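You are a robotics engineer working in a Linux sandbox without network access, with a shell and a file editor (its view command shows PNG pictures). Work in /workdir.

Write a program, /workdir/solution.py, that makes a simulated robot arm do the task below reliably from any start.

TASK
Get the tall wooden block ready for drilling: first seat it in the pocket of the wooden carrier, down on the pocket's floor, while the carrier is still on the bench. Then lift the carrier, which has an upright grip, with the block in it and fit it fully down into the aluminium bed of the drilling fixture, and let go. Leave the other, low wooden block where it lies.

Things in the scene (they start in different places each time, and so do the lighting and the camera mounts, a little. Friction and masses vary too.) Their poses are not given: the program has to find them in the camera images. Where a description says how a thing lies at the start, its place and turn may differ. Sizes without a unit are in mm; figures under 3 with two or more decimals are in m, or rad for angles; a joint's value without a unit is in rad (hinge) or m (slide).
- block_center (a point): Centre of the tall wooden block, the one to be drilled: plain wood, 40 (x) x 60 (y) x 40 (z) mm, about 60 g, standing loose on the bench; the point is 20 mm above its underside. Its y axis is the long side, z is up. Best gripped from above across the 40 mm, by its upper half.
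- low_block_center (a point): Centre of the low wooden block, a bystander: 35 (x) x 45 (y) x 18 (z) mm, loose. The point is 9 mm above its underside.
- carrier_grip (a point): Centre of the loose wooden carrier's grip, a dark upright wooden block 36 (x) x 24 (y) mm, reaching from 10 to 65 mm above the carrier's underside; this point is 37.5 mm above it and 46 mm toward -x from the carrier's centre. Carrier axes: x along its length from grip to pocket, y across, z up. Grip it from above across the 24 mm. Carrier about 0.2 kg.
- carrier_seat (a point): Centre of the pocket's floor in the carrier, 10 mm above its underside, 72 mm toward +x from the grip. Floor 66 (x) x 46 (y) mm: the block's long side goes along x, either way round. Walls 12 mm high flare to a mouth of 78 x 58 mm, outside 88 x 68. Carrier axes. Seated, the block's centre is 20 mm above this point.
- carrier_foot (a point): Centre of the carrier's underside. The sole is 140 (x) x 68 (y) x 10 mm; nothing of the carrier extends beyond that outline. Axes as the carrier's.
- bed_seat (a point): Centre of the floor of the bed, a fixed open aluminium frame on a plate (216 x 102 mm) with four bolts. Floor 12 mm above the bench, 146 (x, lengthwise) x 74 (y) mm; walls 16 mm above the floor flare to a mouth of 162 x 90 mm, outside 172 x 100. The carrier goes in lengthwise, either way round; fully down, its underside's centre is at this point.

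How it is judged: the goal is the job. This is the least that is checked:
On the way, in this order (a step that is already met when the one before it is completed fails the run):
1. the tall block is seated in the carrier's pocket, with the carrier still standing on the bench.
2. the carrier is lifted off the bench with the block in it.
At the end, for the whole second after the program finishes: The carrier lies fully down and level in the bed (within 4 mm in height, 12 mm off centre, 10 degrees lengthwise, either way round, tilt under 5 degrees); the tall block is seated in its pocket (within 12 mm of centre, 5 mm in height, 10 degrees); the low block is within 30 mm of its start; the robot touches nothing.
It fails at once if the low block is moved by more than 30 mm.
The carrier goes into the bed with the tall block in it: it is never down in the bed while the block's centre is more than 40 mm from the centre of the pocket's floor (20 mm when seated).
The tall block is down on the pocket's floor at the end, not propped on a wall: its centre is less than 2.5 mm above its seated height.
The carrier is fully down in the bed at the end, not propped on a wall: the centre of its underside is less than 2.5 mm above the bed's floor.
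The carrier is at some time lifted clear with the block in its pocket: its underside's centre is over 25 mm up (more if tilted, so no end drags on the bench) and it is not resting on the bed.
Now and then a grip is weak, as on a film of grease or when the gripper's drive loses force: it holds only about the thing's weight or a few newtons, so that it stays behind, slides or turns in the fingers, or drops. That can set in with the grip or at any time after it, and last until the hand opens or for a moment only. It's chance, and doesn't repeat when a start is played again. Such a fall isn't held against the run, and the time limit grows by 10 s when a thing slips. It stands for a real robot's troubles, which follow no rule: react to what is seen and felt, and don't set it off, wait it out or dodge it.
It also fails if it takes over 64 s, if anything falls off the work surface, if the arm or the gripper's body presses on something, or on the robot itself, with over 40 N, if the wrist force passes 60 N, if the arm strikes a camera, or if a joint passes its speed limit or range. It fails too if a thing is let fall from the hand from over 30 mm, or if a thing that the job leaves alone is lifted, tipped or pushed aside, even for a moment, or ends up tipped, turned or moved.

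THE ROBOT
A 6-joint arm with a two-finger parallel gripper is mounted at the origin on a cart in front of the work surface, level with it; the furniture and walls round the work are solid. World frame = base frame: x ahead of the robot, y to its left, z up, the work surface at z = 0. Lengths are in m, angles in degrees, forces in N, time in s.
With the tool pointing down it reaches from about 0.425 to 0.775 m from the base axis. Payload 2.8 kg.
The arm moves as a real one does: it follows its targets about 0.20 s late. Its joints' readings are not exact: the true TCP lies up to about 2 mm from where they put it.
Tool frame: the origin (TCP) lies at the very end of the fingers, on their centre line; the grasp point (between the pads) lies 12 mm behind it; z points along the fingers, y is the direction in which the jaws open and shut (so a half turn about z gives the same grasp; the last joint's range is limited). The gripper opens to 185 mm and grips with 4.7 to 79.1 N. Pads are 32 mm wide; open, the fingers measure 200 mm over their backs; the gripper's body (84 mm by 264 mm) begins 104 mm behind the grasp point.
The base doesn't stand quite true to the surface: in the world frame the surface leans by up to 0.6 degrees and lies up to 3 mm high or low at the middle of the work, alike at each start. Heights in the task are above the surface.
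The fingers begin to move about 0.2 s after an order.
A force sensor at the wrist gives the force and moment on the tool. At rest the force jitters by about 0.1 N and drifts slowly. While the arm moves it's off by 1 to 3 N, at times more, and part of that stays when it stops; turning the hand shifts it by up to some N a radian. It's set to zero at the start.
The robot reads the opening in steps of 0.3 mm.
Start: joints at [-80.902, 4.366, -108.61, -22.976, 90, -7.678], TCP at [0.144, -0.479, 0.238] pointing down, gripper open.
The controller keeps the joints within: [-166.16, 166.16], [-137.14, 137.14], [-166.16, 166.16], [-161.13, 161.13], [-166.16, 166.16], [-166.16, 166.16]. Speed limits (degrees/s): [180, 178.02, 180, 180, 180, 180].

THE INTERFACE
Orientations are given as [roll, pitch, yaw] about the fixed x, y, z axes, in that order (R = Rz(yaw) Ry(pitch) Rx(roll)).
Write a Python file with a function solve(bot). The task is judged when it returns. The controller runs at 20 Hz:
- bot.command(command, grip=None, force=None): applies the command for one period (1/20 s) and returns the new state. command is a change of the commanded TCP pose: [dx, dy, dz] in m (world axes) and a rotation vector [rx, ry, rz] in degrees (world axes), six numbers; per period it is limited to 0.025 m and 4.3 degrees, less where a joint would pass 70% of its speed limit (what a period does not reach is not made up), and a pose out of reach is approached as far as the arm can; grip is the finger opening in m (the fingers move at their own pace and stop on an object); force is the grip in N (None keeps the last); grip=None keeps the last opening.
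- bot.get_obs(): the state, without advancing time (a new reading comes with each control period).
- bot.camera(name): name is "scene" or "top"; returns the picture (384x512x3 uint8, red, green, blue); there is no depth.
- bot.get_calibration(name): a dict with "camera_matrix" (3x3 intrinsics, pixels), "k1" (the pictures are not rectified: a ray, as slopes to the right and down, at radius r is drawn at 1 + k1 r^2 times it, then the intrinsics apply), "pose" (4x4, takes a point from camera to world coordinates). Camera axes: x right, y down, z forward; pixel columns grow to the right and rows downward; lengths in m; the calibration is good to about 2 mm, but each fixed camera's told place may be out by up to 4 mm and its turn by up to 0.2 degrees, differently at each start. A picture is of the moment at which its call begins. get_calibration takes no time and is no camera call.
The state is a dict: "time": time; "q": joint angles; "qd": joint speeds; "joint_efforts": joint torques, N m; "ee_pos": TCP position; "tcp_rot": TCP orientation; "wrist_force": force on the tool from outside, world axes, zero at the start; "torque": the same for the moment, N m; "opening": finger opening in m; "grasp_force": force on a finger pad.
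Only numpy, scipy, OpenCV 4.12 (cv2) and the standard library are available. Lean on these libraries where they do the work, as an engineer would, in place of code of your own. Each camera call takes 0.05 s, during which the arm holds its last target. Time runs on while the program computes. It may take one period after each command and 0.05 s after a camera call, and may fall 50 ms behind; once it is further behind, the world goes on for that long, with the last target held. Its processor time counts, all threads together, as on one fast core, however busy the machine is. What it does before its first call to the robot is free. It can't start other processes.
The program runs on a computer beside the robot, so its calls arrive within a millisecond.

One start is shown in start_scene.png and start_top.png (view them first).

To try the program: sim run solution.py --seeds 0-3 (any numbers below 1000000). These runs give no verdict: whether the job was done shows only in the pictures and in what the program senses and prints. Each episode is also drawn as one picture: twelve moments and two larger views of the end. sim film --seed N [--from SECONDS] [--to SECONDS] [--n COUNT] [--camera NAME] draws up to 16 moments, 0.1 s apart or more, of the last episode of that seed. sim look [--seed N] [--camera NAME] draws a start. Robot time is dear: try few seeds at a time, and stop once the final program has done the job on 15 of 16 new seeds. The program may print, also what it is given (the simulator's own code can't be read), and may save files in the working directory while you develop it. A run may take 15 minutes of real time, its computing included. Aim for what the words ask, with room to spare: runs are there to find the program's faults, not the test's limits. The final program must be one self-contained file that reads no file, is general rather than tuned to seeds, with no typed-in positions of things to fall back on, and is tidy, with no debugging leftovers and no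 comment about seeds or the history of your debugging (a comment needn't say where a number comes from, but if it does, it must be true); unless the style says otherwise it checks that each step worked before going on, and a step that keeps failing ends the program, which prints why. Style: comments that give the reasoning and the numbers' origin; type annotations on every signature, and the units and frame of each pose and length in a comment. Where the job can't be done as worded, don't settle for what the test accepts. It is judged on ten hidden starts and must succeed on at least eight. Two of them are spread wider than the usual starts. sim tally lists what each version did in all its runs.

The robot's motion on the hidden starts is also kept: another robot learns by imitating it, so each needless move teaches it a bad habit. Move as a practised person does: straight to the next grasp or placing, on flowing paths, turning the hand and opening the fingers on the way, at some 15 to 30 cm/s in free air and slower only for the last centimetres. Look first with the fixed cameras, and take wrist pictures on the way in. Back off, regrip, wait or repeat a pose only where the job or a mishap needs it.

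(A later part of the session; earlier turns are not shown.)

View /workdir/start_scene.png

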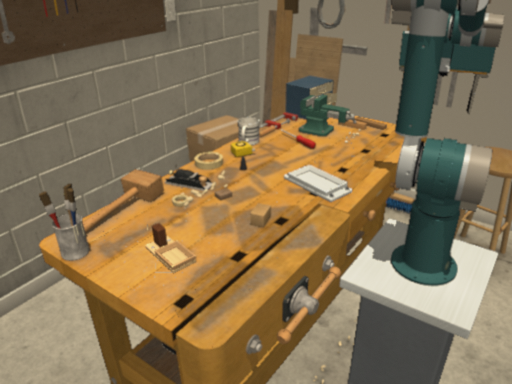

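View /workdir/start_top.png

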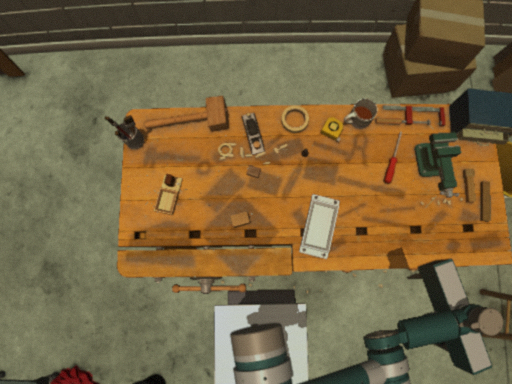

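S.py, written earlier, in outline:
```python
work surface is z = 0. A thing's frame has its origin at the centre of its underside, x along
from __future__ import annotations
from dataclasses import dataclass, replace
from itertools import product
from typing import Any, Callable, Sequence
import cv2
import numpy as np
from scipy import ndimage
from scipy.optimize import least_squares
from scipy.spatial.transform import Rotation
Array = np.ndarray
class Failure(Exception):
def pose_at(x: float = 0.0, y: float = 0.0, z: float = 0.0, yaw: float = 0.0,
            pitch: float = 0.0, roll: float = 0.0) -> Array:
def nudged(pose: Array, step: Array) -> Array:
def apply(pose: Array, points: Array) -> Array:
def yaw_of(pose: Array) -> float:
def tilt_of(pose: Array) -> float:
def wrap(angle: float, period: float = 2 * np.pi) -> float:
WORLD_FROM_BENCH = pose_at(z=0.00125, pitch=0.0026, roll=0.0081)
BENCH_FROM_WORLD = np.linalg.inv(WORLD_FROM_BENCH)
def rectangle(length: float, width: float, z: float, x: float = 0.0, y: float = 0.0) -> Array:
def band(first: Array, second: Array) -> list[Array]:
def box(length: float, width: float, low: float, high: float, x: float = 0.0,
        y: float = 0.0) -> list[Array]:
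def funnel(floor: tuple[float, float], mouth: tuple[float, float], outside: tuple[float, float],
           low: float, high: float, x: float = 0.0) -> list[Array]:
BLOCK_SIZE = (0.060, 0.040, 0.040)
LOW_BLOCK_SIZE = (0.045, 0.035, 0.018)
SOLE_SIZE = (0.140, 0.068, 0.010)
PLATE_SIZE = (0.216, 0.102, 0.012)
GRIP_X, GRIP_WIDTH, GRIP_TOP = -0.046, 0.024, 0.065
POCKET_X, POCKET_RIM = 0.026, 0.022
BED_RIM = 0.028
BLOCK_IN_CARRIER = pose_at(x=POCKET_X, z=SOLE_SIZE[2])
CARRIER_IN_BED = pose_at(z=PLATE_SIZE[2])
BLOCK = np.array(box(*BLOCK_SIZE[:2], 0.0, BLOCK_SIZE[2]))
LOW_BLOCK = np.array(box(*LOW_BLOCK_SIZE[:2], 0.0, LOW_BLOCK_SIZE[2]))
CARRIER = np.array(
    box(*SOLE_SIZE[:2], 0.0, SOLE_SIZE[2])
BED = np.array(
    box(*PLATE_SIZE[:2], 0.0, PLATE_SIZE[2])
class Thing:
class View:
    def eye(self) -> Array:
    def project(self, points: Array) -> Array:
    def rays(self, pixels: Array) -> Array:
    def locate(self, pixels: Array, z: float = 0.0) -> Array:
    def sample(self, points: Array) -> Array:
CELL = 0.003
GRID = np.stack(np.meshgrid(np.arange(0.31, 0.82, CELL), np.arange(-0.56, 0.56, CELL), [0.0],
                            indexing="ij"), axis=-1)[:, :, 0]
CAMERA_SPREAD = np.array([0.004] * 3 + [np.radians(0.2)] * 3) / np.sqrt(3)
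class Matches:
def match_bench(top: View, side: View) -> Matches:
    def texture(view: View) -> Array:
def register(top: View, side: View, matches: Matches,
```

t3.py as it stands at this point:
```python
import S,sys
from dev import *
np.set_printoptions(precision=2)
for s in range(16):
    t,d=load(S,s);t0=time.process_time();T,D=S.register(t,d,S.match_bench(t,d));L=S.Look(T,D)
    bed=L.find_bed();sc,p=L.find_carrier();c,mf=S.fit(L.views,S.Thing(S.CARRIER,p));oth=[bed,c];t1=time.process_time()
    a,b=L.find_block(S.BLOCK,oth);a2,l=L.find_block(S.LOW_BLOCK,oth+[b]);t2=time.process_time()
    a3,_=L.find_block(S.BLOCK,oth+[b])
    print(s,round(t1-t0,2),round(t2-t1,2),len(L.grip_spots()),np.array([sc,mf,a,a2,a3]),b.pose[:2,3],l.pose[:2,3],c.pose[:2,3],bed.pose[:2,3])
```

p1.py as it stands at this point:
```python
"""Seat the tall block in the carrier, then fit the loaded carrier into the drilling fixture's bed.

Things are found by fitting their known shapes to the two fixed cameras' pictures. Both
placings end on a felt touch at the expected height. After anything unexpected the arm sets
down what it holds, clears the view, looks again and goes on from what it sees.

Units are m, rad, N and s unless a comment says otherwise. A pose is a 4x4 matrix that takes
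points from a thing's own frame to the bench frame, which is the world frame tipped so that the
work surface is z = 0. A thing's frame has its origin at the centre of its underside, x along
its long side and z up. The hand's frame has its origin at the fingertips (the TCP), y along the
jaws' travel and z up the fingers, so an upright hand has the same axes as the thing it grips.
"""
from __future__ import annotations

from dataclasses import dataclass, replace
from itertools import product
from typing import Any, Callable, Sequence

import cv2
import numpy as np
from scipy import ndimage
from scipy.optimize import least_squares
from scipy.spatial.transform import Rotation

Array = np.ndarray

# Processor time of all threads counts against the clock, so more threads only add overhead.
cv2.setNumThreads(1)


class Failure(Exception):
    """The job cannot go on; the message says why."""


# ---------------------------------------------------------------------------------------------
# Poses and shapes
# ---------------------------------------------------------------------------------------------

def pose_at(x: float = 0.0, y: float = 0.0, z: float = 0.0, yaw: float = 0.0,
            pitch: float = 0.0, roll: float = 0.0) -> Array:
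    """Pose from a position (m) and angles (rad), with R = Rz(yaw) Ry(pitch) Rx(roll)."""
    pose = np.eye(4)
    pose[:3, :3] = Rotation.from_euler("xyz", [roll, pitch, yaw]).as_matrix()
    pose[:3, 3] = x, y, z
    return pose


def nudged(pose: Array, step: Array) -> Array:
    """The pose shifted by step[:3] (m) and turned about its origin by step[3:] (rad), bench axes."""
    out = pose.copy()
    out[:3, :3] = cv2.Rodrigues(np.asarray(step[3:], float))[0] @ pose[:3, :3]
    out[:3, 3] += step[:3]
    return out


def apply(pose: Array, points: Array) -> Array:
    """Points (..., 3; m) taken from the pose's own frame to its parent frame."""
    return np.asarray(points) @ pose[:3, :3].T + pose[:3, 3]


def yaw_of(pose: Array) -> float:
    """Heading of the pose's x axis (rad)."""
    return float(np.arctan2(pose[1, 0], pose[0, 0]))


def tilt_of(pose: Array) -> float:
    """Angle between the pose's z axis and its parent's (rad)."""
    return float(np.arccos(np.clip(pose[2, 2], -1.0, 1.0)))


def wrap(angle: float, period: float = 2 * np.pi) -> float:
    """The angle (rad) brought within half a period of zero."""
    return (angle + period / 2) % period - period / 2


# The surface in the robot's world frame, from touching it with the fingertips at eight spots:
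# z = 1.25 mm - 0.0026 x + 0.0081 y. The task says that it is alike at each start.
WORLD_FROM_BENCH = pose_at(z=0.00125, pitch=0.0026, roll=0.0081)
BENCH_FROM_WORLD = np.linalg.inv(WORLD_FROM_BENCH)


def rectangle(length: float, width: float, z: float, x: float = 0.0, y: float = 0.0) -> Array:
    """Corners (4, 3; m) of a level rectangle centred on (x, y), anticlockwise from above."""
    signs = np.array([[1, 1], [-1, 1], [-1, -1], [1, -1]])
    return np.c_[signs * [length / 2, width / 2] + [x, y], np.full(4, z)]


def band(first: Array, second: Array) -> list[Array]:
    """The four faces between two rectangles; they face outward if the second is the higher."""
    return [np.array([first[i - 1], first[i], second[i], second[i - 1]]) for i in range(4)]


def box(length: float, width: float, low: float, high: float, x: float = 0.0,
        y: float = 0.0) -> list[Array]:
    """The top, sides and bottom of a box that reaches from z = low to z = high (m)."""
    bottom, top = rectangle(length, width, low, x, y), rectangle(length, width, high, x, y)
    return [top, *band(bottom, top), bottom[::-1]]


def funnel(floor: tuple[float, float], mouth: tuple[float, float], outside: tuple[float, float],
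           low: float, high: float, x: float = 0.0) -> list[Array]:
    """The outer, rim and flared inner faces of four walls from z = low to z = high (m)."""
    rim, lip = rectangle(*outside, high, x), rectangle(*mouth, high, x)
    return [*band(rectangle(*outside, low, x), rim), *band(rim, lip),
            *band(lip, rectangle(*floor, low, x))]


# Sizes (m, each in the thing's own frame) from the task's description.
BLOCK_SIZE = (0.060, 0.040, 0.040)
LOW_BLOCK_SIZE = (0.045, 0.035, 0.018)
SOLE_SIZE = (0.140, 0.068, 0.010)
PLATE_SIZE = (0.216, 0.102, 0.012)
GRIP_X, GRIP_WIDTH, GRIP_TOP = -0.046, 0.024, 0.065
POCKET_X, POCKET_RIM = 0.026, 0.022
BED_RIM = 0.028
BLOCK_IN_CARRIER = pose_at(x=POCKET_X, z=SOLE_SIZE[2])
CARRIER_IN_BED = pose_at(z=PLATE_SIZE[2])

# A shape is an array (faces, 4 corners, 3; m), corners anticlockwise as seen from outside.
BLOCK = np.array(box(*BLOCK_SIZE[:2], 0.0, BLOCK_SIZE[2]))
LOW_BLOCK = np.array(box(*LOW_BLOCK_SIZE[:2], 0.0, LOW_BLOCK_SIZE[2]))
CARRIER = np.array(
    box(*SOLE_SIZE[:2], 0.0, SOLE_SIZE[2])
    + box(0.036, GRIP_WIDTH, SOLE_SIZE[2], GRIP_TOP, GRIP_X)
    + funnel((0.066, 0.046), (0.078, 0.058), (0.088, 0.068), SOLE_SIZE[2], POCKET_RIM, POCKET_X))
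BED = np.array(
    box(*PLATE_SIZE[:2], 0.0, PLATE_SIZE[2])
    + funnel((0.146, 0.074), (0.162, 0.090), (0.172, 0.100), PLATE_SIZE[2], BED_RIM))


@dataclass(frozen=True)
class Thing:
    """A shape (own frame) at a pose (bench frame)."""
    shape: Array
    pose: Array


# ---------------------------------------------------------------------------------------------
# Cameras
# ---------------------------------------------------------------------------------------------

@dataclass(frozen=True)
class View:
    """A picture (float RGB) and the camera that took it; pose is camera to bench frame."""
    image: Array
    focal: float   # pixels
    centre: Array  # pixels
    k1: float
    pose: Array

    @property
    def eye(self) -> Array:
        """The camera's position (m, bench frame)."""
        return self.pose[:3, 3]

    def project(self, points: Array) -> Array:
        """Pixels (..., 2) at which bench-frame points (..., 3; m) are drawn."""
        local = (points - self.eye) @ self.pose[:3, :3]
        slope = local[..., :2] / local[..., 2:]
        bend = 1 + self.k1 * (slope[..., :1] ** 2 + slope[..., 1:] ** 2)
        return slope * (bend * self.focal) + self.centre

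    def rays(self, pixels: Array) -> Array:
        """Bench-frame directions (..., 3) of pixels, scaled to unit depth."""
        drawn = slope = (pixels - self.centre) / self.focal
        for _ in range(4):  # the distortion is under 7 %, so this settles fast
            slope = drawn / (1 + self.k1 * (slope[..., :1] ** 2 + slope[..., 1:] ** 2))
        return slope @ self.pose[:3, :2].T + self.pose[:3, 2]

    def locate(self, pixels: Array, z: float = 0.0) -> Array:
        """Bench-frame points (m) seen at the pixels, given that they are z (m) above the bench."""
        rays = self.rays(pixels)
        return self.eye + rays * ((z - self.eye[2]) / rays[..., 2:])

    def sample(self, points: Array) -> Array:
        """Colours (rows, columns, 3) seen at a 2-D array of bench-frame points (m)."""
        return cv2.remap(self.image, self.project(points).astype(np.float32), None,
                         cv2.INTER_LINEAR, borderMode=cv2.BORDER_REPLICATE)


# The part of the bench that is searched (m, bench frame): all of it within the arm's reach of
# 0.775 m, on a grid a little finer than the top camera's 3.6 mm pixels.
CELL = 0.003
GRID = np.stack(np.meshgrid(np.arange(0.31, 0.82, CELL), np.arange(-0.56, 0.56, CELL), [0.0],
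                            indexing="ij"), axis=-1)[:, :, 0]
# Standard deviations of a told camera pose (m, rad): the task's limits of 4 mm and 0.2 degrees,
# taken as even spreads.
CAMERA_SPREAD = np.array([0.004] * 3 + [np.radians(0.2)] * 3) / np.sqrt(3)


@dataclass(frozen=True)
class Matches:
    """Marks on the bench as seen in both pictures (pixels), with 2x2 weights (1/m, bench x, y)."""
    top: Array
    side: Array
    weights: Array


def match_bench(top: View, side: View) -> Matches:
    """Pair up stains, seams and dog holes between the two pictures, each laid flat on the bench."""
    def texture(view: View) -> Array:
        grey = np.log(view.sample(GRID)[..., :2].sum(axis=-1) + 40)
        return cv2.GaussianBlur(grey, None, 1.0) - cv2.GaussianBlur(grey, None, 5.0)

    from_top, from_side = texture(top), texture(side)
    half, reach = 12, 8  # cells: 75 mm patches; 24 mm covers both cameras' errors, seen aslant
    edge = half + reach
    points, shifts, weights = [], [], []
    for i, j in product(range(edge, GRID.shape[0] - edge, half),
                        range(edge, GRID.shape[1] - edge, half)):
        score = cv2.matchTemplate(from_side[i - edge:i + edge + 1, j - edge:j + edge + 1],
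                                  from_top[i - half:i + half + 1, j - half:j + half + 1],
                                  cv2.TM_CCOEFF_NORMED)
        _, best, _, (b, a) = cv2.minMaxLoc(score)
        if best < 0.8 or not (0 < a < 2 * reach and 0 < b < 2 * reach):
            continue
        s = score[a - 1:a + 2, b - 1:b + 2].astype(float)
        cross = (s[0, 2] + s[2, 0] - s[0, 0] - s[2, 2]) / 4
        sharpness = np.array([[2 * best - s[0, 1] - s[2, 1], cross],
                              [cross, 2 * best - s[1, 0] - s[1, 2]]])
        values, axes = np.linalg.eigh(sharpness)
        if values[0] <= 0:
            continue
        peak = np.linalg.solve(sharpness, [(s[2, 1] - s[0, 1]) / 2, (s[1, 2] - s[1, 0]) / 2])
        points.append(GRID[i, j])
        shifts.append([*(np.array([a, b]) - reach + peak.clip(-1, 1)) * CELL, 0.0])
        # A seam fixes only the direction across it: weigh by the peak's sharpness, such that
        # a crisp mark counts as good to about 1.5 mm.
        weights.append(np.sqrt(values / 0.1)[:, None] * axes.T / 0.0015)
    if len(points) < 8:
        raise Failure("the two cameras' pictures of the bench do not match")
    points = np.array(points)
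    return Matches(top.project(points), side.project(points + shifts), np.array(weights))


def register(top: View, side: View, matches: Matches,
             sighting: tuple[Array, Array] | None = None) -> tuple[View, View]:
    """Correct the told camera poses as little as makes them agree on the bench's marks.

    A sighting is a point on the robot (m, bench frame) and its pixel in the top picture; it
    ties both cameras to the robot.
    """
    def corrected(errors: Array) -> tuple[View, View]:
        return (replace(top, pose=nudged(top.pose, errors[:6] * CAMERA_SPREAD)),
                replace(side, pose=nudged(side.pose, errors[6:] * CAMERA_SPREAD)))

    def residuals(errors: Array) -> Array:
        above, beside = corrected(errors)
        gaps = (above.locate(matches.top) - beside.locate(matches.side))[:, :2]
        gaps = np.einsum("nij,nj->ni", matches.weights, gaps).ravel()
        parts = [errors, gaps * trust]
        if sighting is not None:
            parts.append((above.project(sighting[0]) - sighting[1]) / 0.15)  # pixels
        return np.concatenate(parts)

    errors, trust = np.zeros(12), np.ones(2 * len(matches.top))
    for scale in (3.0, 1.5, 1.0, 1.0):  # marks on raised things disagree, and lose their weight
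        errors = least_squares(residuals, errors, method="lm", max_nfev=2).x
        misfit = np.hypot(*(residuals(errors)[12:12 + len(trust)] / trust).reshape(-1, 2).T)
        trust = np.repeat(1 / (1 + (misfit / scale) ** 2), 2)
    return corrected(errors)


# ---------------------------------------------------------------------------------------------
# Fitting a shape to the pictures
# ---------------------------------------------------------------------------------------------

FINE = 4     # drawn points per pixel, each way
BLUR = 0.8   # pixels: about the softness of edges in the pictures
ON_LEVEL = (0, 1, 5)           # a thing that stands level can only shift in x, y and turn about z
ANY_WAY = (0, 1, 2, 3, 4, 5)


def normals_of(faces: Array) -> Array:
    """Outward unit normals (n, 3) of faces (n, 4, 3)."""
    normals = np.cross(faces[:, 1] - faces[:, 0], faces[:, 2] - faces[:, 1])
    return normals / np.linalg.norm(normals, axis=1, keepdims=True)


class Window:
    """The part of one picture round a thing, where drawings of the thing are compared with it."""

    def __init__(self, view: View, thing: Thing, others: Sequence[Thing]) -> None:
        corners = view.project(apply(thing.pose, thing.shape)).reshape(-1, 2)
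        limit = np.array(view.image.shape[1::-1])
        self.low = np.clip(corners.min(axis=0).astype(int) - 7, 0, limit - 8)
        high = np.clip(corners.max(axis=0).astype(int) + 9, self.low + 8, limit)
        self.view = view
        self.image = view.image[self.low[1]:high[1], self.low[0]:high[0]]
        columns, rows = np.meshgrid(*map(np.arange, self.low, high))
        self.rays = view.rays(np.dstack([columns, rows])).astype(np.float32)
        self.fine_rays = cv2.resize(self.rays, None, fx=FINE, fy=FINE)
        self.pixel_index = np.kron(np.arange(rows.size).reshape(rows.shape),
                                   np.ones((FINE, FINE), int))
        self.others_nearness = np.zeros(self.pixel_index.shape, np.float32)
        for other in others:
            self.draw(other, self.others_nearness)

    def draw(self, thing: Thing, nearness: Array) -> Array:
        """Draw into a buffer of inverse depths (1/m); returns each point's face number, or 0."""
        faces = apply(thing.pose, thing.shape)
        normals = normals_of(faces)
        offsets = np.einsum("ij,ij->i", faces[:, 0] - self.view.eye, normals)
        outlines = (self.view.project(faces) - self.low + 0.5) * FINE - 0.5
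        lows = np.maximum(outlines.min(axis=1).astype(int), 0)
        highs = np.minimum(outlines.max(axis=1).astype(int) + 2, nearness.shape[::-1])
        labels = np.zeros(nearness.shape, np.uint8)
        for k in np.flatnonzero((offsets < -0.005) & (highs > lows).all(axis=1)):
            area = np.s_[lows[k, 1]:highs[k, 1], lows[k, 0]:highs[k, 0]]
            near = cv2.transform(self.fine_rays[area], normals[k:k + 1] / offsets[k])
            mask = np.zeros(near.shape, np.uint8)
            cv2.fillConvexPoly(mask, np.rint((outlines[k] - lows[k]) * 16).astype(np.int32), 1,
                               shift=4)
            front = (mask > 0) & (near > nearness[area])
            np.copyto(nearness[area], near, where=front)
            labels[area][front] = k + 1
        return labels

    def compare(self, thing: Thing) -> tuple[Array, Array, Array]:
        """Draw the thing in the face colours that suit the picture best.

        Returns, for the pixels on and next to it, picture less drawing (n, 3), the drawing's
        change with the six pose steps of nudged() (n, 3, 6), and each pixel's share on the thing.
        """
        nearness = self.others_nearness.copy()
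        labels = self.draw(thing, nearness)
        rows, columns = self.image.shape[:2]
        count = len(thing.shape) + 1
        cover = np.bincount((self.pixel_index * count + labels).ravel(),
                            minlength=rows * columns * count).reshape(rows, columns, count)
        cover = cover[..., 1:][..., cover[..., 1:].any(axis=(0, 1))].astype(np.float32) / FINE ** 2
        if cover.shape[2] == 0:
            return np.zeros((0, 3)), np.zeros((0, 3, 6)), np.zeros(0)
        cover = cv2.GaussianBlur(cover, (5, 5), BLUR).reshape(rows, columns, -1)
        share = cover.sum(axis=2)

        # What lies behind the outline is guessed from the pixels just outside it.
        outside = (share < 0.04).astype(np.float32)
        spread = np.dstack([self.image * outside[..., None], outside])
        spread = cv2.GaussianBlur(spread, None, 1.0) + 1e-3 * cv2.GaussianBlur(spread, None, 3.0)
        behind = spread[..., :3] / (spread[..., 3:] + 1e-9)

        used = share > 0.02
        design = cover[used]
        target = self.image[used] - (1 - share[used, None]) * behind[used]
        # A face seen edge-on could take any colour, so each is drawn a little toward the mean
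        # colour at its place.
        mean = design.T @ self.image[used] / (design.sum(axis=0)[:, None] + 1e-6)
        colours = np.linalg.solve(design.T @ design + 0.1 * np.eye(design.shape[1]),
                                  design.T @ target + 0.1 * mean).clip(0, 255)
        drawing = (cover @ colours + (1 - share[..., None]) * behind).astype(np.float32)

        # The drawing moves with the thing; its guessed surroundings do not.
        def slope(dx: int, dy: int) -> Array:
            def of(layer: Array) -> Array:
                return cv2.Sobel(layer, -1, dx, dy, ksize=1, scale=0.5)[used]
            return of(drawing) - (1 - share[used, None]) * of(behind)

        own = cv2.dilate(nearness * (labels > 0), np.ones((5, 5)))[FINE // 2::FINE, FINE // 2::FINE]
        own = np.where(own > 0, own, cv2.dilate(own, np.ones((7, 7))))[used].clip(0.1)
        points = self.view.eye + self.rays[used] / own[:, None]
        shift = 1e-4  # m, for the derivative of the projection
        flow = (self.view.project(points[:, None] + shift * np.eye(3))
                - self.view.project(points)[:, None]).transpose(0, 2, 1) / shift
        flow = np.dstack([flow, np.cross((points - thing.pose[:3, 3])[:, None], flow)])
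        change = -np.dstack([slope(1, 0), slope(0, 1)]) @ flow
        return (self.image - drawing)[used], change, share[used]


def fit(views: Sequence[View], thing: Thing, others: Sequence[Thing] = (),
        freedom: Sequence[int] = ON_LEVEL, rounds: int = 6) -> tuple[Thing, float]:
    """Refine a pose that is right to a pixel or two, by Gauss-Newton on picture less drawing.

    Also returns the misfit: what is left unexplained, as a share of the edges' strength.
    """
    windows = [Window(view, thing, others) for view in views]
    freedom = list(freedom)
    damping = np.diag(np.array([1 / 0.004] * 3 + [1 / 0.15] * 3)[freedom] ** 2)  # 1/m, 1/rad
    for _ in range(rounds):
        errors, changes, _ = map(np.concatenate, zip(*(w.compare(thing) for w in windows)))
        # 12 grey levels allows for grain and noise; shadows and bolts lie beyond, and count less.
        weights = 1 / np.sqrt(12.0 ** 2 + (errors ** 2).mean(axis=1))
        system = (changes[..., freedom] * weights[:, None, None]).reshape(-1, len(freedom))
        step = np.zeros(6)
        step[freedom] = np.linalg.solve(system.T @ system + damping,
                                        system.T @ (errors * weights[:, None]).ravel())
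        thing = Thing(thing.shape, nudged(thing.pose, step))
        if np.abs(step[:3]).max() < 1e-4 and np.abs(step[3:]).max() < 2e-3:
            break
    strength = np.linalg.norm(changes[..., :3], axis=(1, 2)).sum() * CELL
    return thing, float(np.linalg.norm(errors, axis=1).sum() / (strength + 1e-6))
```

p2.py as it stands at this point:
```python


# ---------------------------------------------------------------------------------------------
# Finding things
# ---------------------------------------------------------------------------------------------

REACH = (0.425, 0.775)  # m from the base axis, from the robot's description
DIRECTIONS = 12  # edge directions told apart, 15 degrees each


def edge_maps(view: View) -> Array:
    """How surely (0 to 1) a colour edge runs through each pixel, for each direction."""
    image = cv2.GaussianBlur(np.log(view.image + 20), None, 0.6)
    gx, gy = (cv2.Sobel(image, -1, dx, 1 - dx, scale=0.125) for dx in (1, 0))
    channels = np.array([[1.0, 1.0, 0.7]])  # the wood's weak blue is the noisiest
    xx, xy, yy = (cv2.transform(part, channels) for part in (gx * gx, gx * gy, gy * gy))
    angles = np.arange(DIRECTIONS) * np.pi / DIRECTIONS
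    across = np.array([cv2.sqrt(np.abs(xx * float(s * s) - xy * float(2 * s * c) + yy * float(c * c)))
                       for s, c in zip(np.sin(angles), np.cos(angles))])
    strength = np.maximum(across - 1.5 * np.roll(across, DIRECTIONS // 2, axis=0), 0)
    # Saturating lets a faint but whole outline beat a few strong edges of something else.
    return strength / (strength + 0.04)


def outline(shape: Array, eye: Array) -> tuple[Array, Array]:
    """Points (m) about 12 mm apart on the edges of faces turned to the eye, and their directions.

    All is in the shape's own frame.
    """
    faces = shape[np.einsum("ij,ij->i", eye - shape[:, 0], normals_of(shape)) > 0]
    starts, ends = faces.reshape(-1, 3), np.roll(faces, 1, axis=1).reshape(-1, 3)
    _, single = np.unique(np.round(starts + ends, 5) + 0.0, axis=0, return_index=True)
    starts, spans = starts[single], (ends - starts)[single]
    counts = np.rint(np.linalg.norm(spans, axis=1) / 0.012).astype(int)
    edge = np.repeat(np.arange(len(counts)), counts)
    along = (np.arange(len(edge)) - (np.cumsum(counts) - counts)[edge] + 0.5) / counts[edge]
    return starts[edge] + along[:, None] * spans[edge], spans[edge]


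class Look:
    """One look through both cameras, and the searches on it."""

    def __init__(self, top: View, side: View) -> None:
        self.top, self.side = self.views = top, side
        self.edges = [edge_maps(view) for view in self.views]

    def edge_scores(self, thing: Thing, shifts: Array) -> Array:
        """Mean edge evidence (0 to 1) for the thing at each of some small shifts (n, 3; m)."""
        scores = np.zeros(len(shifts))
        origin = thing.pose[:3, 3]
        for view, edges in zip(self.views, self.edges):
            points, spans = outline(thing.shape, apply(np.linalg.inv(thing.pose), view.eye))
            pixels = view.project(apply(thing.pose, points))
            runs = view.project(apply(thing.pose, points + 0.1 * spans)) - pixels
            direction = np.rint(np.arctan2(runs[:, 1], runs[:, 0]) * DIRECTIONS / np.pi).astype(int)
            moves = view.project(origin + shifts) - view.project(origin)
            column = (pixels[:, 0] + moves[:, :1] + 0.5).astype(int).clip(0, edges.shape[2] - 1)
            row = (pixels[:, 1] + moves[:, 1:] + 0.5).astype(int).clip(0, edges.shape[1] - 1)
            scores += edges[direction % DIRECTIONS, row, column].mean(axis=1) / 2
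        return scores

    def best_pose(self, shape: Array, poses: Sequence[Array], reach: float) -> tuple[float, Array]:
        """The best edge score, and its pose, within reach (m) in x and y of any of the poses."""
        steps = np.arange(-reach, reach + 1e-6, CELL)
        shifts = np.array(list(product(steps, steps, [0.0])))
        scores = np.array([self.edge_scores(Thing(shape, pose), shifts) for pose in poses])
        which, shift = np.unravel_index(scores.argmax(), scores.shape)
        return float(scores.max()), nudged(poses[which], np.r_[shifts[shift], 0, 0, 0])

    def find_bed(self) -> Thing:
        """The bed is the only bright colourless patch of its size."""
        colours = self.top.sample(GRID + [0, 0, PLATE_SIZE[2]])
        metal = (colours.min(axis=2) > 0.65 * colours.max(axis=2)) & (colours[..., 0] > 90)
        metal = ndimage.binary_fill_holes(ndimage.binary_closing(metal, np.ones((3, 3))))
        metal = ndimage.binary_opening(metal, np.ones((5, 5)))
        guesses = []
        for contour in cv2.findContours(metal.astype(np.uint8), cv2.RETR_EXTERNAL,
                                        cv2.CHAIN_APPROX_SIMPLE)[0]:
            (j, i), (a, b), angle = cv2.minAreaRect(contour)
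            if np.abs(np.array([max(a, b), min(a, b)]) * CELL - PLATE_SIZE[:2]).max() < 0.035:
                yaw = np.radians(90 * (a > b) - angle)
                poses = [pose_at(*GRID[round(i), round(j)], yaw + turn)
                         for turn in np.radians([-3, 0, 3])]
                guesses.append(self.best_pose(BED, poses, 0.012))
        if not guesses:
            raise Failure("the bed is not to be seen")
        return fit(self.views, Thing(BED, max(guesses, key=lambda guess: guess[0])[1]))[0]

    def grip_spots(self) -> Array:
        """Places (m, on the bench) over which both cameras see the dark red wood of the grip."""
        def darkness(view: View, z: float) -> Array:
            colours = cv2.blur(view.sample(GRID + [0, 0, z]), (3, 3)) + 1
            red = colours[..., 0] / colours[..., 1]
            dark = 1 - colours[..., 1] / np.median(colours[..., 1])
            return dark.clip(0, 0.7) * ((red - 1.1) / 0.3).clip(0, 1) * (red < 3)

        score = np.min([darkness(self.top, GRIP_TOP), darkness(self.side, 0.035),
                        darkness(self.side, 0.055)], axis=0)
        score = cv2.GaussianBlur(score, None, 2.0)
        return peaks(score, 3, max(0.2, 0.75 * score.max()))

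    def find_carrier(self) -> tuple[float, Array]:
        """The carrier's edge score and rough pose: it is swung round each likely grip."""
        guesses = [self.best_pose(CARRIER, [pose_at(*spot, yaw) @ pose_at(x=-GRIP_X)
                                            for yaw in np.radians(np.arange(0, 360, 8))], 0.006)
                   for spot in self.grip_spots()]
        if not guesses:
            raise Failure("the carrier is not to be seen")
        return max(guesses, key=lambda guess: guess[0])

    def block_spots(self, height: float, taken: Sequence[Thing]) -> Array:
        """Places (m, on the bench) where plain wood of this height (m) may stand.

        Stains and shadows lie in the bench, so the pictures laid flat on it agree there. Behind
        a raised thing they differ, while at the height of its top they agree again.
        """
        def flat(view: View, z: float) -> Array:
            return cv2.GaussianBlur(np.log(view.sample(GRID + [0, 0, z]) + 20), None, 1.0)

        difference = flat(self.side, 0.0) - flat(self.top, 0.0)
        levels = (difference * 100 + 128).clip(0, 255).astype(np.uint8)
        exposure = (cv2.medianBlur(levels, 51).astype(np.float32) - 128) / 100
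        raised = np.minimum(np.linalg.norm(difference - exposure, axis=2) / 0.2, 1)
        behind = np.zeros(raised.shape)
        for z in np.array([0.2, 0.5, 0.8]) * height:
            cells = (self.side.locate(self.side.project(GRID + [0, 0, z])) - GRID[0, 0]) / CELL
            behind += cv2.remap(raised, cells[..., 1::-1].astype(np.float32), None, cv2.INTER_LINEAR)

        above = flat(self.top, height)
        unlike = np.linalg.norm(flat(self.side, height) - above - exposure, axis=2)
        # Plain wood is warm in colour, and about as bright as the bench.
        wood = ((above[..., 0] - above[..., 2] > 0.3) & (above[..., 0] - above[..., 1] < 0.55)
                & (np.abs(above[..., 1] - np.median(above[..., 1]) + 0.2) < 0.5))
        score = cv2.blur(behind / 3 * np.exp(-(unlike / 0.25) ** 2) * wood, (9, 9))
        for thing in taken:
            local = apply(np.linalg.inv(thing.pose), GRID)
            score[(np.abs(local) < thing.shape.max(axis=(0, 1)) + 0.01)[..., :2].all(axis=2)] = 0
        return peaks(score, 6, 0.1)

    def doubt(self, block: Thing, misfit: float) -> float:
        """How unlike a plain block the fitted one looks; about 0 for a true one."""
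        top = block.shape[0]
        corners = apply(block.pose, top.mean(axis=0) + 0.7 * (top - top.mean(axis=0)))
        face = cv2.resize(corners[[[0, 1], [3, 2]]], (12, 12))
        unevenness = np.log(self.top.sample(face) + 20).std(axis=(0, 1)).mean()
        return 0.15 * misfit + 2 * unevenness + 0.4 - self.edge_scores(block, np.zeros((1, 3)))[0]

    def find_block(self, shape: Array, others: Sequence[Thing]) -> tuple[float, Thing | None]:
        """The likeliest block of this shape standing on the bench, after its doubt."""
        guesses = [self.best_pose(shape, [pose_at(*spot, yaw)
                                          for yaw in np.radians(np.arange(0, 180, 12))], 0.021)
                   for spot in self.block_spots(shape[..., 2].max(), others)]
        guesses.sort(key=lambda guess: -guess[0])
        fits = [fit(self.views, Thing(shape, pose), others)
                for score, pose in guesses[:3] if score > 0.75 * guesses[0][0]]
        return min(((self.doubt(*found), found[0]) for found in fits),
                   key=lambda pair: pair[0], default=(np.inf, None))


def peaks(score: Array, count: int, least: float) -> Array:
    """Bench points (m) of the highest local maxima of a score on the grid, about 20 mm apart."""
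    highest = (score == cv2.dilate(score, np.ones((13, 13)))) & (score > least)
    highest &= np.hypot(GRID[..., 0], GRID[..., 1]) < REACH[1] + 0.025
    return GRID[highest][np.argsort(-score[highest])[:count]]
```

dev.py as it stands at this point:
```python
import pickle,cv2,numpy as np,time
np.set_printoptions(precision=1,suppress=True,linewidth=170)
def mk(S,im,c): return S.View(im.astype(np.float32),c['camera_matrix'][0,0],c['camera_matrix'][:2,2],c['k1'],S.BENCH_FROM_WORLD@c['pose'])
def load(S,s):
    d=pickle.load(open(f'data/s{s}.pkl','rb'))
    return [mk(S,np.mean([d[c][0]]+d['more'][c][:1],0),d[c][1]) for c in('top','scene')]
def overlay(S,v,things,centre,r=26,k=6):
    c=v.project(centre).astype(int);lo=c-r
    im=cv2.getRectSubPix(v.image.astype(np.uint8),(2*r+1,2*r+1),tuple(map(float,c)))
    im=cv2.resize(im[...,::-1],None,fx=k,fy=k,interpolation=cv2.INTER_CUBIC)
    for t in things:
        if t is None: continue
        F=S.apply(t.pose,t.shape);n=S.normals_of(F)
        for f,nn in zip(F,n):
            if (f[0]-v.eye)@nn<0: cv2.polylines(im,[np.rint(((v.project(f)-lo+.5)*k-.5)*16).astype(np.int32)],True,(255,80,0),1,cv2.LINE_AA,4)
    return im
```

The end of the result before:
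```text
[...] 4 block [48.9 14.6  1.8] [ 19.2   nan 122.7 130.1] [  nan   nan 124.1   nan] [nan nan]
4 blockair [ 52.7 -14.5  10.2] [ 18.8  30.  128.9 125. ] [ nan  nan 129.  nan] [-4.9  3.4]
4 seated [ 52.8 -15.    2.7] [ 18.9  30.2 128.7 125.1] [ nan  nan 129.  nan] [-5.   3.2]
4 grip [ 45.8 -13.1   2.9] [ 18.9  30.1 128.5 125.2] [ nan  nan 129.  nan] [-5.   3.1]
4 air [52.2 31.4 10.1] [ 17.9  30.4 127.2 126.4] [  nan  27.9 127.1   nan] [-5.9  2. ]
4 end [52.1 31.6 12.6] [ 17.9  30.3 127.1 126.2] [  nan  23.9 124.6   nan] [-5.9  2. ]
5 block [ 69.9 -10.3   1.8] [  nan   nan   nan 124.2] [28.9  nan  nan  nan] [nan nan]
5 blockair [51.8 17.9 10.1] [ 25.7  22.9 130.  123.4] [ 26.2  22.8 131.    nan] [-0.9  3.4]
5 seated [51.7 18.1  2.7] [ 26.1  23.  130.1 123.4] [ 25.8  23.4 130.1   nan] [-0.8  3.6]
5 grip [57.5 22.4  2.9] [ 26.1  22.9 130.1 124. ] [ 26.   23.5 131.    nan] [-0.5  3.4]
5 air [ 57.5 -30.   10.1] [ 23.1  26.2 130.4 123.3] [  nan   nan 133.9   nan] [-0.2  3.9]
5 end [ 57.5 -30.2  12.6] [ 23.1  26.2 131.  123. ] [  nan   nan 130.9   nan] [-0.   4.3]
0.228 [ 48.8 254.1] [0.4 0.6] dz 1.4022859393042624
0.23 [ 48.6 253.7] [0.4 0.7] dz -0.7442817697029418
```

```bash
cd /workdir; cat > t7.py <<'E'
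import S,sys
from dev import *
W=900;H=260;out=[]
for s in range(6):
    log=pickle.load(open(f'data/run{s}.pkl','rb'))[0]
    L=[l for l in log if l[0] in('close2','lift2','carry2','bed')]
    F=np.array([o['wrist_force']@h[:3,:3] for _,o,h,p in L]);T=np.array([o['torque']@h[:3,:3] for _,o,h,p in L])
    F-=F[1:4].mean(0);T-=T[1:4].mean(0)
    im=np.full((H,W,3),255,np.uint8)
    for k in range(-4,5):cv2.line(im,(0,130+k*30),(W,130+k*30),(200,200,200) if k else (0,0,0))
    for y,c in((T[:,1]*600,(0,0,255)),(T[:,0]*600,(255,180,180)),(F[:,2]*30,(0,150,0)),(F[:,0]*30,(255,0,0))):
        cv2.polylines(im,[np.c_[np.arange(len(y))*7,130-y].astype(np.int32)],False,c,1,cv2.LINE_AA)
    out.append(im)
cv2.imwrite('pics/z.png',np.vstack([np.hstack(out[i:i+2]) for i in(0,2,4)]))
E
python3 t7.py
```

View /workdir/pics/z.png

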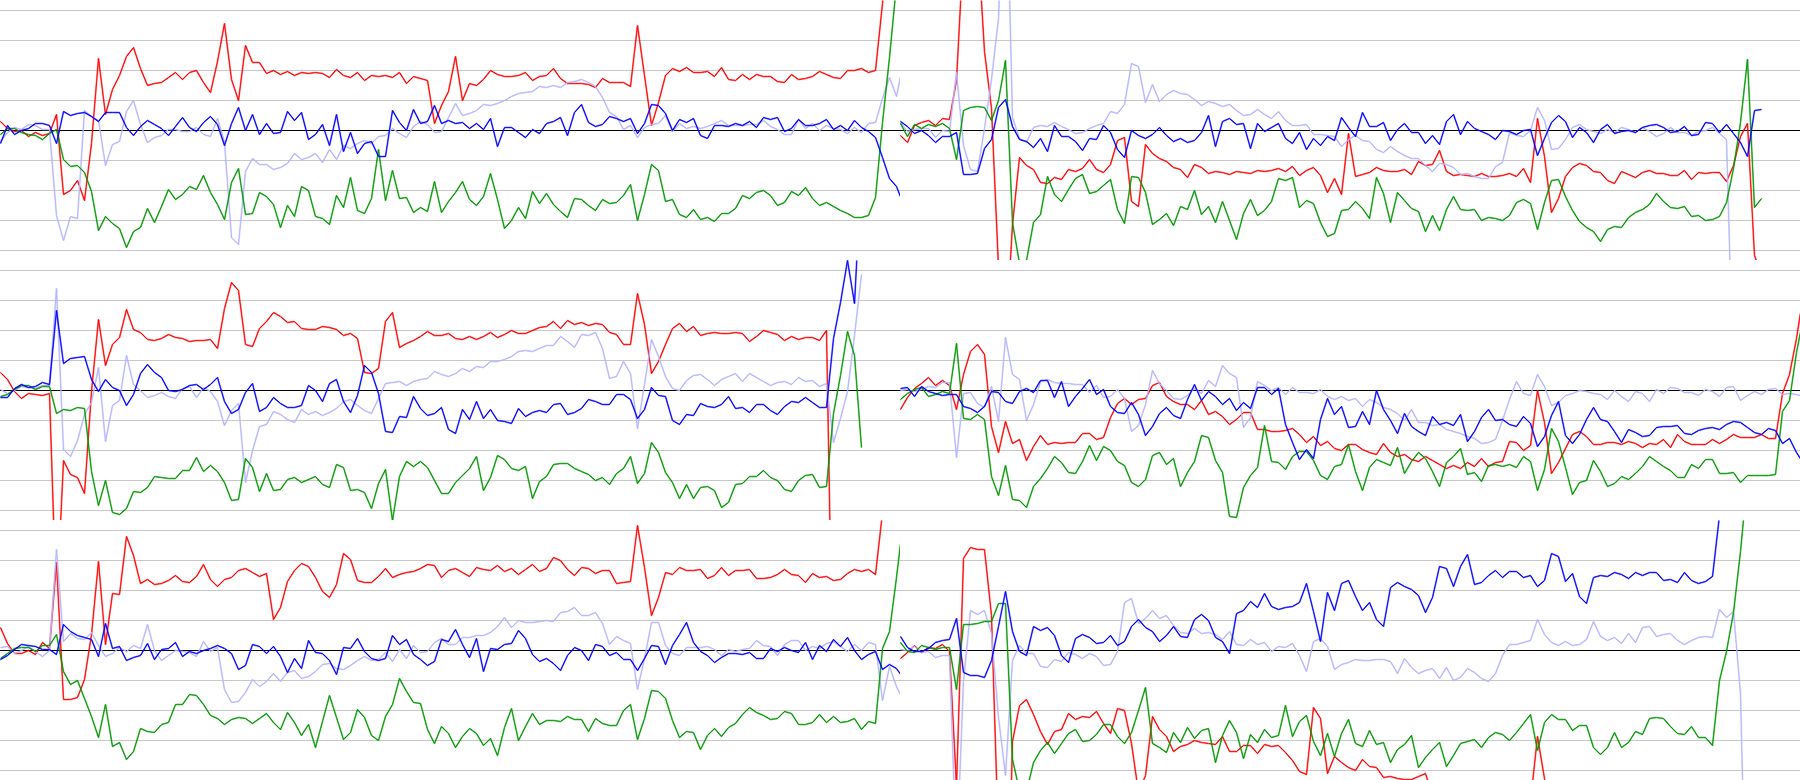

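```bash
cd /workdir; cat > t8.py <<'E'
import S,sys
from dev import *
from scipy.ndimage import median_filter
np.set_printoptions(precision=3)
W=900;H=260;out=[];A=[];B=[];D=[]
for s in range(6):
    log=pickle.load(open(f'data/run{s}.pkl','rb'))[0]
    L=[l for l in log if l[0] in('close2','lift2','carry2','bed')]
    t=np.array([o['time'] for _,o,h,p in L]);P=np.array([h[:3,3] for _,o,h,p in L]);R=np.array([h[:3,:3] for _,o,h,p in L])
    T=np.array([o['torque']@h[:3,:3] for _,o,h,p in L])[:,1]
    tip=P+R[:,:,2]*.15
    a=np.gradient(np.gradient(tip,t,axis=0),t,axis=0);a=np.einsum('ni,nij->nj',a,R)
    v=np.diff(tip,axis=0)/np.diff(t)[:,None];a1=np.zeros_like(P);a1[1:-1]=np.diff(v,axis=0)/((t[2:]-t[:-2])/2)[:,None];a1=np.einsum('ni,nij->nj',a1,R)
    k=slice(19,95);X=np.c_[np.roll(a1[:,0],1),a1[:,0],np.roll(a1[:,0],-1),a1[:,2]]
    A.append(X[k]-X[k].mean(0));B.append(T[k]-T[k].mean());D.append((T,X))
c=np.linalg.lstsq(np.vstack(A),np.hstack(B),rcond=None)[0];print(c,np.hstack(B).std(),(np.hstack(B)-np.vstack(A)@c).std())
for T,X in D:
    im=np.full((H,W,3),255,np.uint8);r=T-X@c;r-=r[1:7].mean()
    for k in range(-4,5):cv2.line(im,(0,130+k*30),(W,130+k*30),(200,200,200) if k else (0,0,0))
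    for y,col in((r*600,(255,180,180)),(median_filter(r,3)*600,(0,0,255))):
        cv2.polylines(im,[np.c_[np.arange(len(y))*7,130-y].astype(np.int32)],False,col,1,cv2.LINE_AA)
    out.append(im)
cv2.imwrite('pics/z.png',np.vstack([np.hstack(out[i:i+2]) for i in(0,2,4)]))
E
python3 t8.py
```

View /workdir/pics/z.png

```text
[-0.063  0.341 -0.102 -0.004] 0.032912466257044304 0.021624357592631854
```

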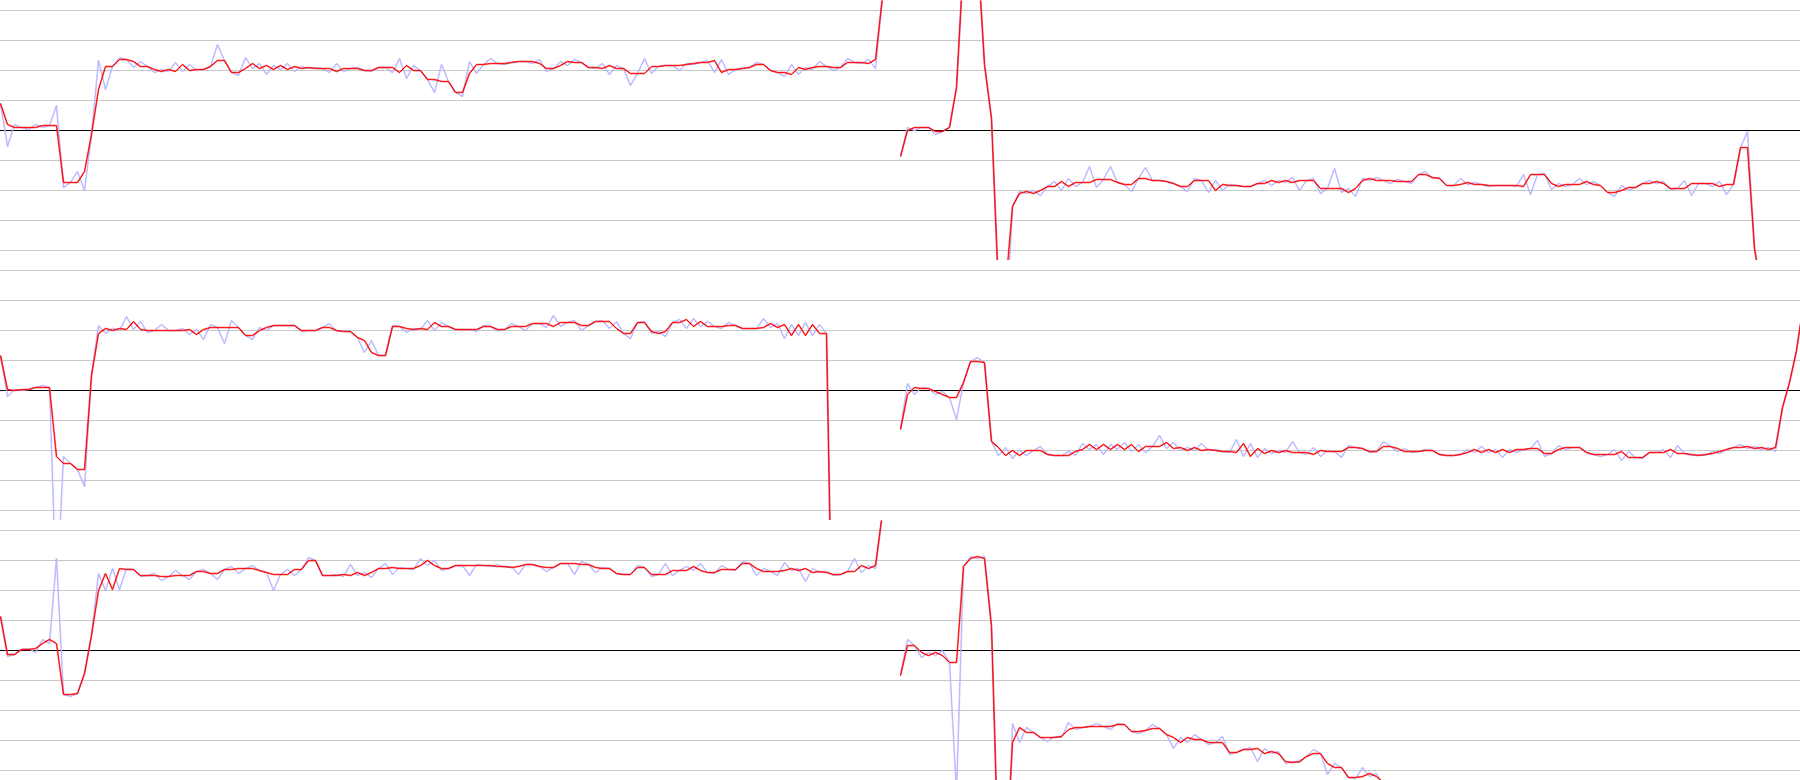

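```bash
cd /workdir; cat > solution.py <<'E'
"""Seat the tall block in the carrier, then fit the loaded carrier into the drilling fixture's bed.

Things are found by fitting their known shapes to the two fixed cameras' pictures, and the
cameras are tied to the robot by sighting the gripper while it closes. Both placings end on a
felt touch at the expected height. After anything unexpected the arm sets down what it holds,
clears the view, looks again and goes on from what it sees.

Units are m, rad, N and s unless a comment says otherwise. A pose is a 4x4 matrix that takes
points from a thing's own frame to the bench frame, which is the world frame tipped so that the
work surface is z = 0. A thing's frame has its origin at the centre of its underside, x along
its long side and z up. The hand's frame has its origin at the fingertips (the TCP), y along the
jaws' travel and z up the fingers, so an upright hand has the same axes as the thing it grips.
"""
from __future__ import annotations

from collections import deque
from dataclasses import dataclass, replace
from itertools import product
from typing import Any, Sequence

import cv2
import numpy as np
from scipy import ndimage
from scipy.optimize import least_squares
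from scipy.spatial.transform import Rotation

Array = np.ndarray

# The processor time of all threads counts against the clock, so more threads only add overhead.
cv2.setNumThreads(1)


class Failure(Exception):
    """The job cannot go on; the message says why."""


class Mishap(Exception):
    """A step went wrong in a way that another look and another try may mend."""


class Slip(Mishap):
    """The thing is still between the fingers, but is no longer held firmly."""


# ---------------------------------------------------------------------------------------------
# Poses and shapes
# ---------------------------------------------------------------------------------------------

def poses_at(places: Array, angles: Array) -> Array:
    """Poses (n, 4, 4) from positions (n, 3; m) and roll, pitch, yaw (n, 3; rad)."""
    poses = np.tile(np.eye(4), (len(angles), 1, 1))
    poses[:, :3, :3] = Rotation.from_euler("xyz", angles).as_matrix()
    poses[:, :3, 3] = places
    return poses


def pose_at(x: float = 0.0, y: float = 0.0, z: float = 0.0, yaw: float = 0.0,
            pitch: float = 0.0, roll: float = 0.0) -> Array:
    """Pose from a position (m) and angles (rad), with R = Rz(yaw) Ry(pitch) Rx(roll)."""
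    return poses_at(np.array([x, y, z]), np.array([[roll, pitch, yaw]]))[0]


def nudged(pose: Array, shift: Sequence[float], turn: Sequence[float] = (0.0, 0.0, 0.0)) -> Array:
    """The pose shifted (m) and turned about its origin (rotation vector, rad), in bench axes."""
    out = pose.copy()
    out[:3, :3] = cv2.Rodrigues(np.array(turn, float))[0] @ pose[:3, :3]
    out[:3, 3] += shift
    return out


def apply(pose: Array, points: Array) -> Array:
    """Points (..., 3; m) taken from the pose's own frame to its parent frame."""
    return np.asarray(points) @ pose[:3, :3].T + pose[:3, 3]


def relative(frame: Array, pose: Array) -> Array:
    """The pose as seen from the other frame."""
    return np.linalg.inv(frame) @ pose


def yaw_of(pose: Array) -> float:
    """Heading of the pose's x axis (rad)."""
    return float(np.arctan2(pose[1, 0], pose[0, 0]))


def tilt_of(pose: Array) -> float:
    """Angle between the pose's z axis and its parent's (rad)."""
    return float(np.arccos(np.clip(pose[2, 2], -1.0, 1.0)))


def wrap(angle: float, period: float = 2 * np.pi) -> float:
    """The angle (rad) brought within half a period of zero."""
    return (angle + period / 2) % period - period / 2


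# The surface in the robot's world frame, from touching it with the fingertips at eight spots:
# z = 1.25 mm - 0.0026 x + 0.0081 y. The task says that it is alike at each start.
WORLD_FROM_BENCH = pose_at(z=0.00125, pitch=0.0026, roll=0.0081)
BENCH_FROM_WORLD = np.linalg.inv(WORLD_FROM_BENCH)
EITHER_WAY = (np.eye(4), pose_at(yaw=np.pi))
REACH = (0.425, 0.775)  # m from the base axis, from the robot's description


def rectangle(length: float, width: float, z: float, x: float = 0.0) -> Array:
    """Corners (4, 3; m) of a level rectangle centred on (x, 0), anticlockwise from above."""
    signs = np.array([[1, 1], [-1, 1], [-1, -1], [1, -1]])
    return np.c_[signs * [length / 2, width / 2] + [x, 0.0], np.full(4, z)]


def band(first: Array, second: Array) -> list[Array]:
    """The four faces between two rectangles; they face outward if the second is the higher."""
    return [np.array([first[i - 1], first[i], second[i], second[i - 1]]) for i in range(4)]


def box(length: float, width: float, high: float, low: float = 0.0, x: float = 0.0) -> list[Array]:
    """The top and sides of a box that reaches from z = low to z = high (m)."""
    top = rectangle(length, width, high, x)
    return [top, *band(rectangle(length, width, low, x), top)]


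def funnel(floor: tuple[float, float], mouth: tuple[float, float], outside: tuple[float, float],
           low: float, high: float, x: float = 0.0) -> list[Array]:
    """The outer, rim and flared inner faces of four walls from z = low to z = high (m)."""
    rim, lip = rectangle(*outside, high, x), rectangle(*mouth, high, x)
    return [*band(rectangle(*outside, low, x), rim), *band(rim, lip),
            *band(lip, rectangle(*floor, low, x))]


class Shape:
    """A solid made of four-cornered faces (m, own frame), anticlockwise as seen from outside."""

    def __init__(self, faces: Sequence[Array]) -> None:
        self.faces = np.array(faces)
        self.extent = self.faces.max(axis=(0, 1))  # half length, half width, height
        sides = np.roll(self.faces, -1, axis=1) - self.faces
        normals = np.cross(sides[:, 0], sides[:, 1])
        self.normals = normals / np.linalg.norm(normals, axis=1, keepdims=True)

        # Points about 12 mm apart on the edges, each with its edge's direction and faces.
        starts, sides = self.faces.reshape(-1, 3), sides.reshape(-1, 3)
        _, first, edge_of_side = np.unique(np.rint((2 * starts + sides) * 1e5).astype(int), axis=0,
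                                           return_index=True, return_inverse=True)
        borders = np.zeros((len(self.faces), len(first)))
        borders[np.arange(len(starts)) // 4, edge_of_side.ravel()] = 1
        lengths = np.linalg.norm(sides[first], axis=1)
        counts = np.rint(lengths / 0.012).astype(int)
        edge = np.repeat(np.arange(len(first)), counts)
        along = np.concatenate([(np.arange(count) + 0.5) / count for count in counts])
        self.edge_points = starts[first][edge] + along[:, None] * sides[first][edge]
        self.edge_runs = (sides[first] / lengths[:, None])[edge]
        self.edge_faces = borders[:, edge]


# Sizes (m, each in the thing's own frame) from the task's description.
SOLE_TOP, BED_FLOOR = 0.010, 0.012
GRIP_X, GRIP_WIDTH, GRIP_TOP = -0.046, 0.024, 0.065
POCKET_X = 0.026
BLOCK = Shape(box(0.060, 0.040, 0.040))
LOW_BLOCK = Shape(box(0.045, 0.035, 0.018))
CARRIER = Shape(box(0.140, 0.068, SOLE_TOP) + box(0.036, GRIP_WIDTH, GRIP_TOP, SOLE_TOP, GRIP_X)
                + funnel((0.066, 0.046), (0.078, 0.058), (0.088, 0.068), SOLE_TOP, 0.022, POCKET_X))
BED = Shape(box(0.216, 0.102, BED_FLOOR)
            + funnel((0.146, 0.074), (0.162, 0.090), (0.172, 0.100), BED_FLOOR, 0.028))
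BLOCK_IN_CARRIER = pose_at(x=POCKET_X, z=SOLE_TOP)
CARRIER_IN_BED = pose_at(z=BED_FLOOR)


@dataclass(frozen=True)
class Thing:
    """A shape (own frame) at a pose (bench frame)."""
    shape: Shape
    pose: Array

    def covers(self, points: Array, margin: float) -> Array:
        """Whether bench-frame points (..., 3; m) lie within margin (m) of the thing's outline."""
        local = apply(np.linalg.inv(self.pose), points)
        return (np.abs(local[..., :2]) < self.shape.extent[:2] + margin).all(axis=-1)

    def height_at(self, points: Array) -> float:
        """The greatest height (m) of the thing's faces over any of the points (n, 3; m)."""
        faces = apply(self.pose, self.shape.faces)
        faces = faces[self.shape.normals @ self.pose[2, :3] > 0.1]
        sides = np.roll(faces, -1, axis=1) - faces
        offsets = points[:, None, None] - faces
        inside = (sides[..., 0] * offsets[..., 1] >= sides[..., 1] * offsets[..., 0]).all(axis=2)
        return float(faces[inside.any(axis=0), :, 2].max(initial=0.0))


def area_points(length: float, width: float) -> Array:
    """Points (n, 3; m) at most 4 mm apart that fill a rectangle centred on the origin."""
    xs, ys = (np.linspace(-size / 2, size / 2, int(size / 0.004) + 2) for size in (length, width))
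    return np.array(list(product(xs, ys, [0.0])))


# ---------------------------------------------------------------------------------------------
# Cameras
# ---------------------------------------------------------------------------------------------

@dataclass(frozen=True)
class View:
    """A picture (float RGB) and the camera that took it; pose is camera to bench frame."""
    image: Array
    focal: float   # pixels
    centre: Array  # pixels
    k1: float
    pose: Array

    @property
    def eye(self) -> Array:
        """The camera's position (m, bench frame)."""
        return self.pose[:3, 3]

    def project(self, points: Array) -> Array:
        """Pixels (..., 2) at which bench-frame points (..., 3; m) are drawn."""
        local = (points - self.eye) @ self.pose[:3, :3]
        slope = local[..., :2] / local[..., 2:]
        bend = 1 + self.k1 * (slope[..., :1] ** 2 + slope[..., 1:] ** 2)
        return slope * (bend * self.focal) + self.centre

    def rays(self, pixels: Array) -> Array:
        """Bench-frame directions (..., 3) of pixels, scaled to unit depth."""
        drawn = slope = (pixels - self.centre) / self.focal
        for _ in range(4):  # the distortion is a few per cent, so this settles fast
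            slope = drawn / (1 + self.k1 * (slope[..., :1] ** 2 + slope[..., 1:] ** 2))
        return slope @ self.pose[:3, :2].T + self.pose[:3, 2]

    def locate(self, pixels: Array, z: float = 0.0) -> Array:
        """Bench-frame points (m) seen at the pixels, given that they are z (m) above the bench."""
        rays = self.rays(pixels)
        return self.eye + rays * ((z - self.eye[2]) / rays[..., 2:])

    def sample(self, points: Array) -> Array:
        """Colours (rows, columns, 3) seen at a 2-D array of bench-frame points (m)."""
        return cv2.remap(self.image, self.project(points).astype(np.float32), None,
                         cv2.INTER_LINEAR, borderMode=cv2.BORDER_REPLICATE)


def level_grid(xs: Array, ys: Array, z: float = 0.0) -> Array:
    """Points (len(xs), len(ys), 3; m) on a level plane."""
    return np.stack(np.meshgrid(xs, ys, [z], indexing="ij"), axis=-1)[:, :, 0]


# The part of the bench that is searched (m, bench frame): from its front edge to beyond the
# arm's reach, on a grid a little finer than the top camera's 3.6 mm pixels.
CELL = 0.003
GRID = level_grid(np.arange(0.31, 0.82, CELL), np.arange(-0.56, 0.56, CELL))
# Standard deviations of a told camera pose (m, rad): the task's limits of 4 mm and 0.2 degrees,
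# taken as even spreads.
CAMERA_SPREAD = np.array([0.004] * 3 + [np.radians(0.2)] * 3) / np.sqrt(3)
# The pale plate on top of the gripper's body (m, hand frame), measured with the two cameras:
# half its size in x and y, and its height above the fingertips.
MARK_HALF_SIZE, MARK_HEIGHT = (0.0243, 0.127), 0.229


def match_bench(top: View, side: View) -> tuple[Array, Array, Array]:
    """Pair up stains, seams and dog holes between the two pictures, each laid flat on the bench.

    Returns their pixels in each picture (n, 2) and weights (n, 2, 2; 1/m along bench x, y).
    """
    def texture(view: View) -> Array:
        grey = np.log(view.sample(GRID)[..., :2].sum(axis=-1) + 40)
        return cv2.GaussianBlur(grey, None, 1.0) - cv2.GaussianBlur(grey, None, 5.0)

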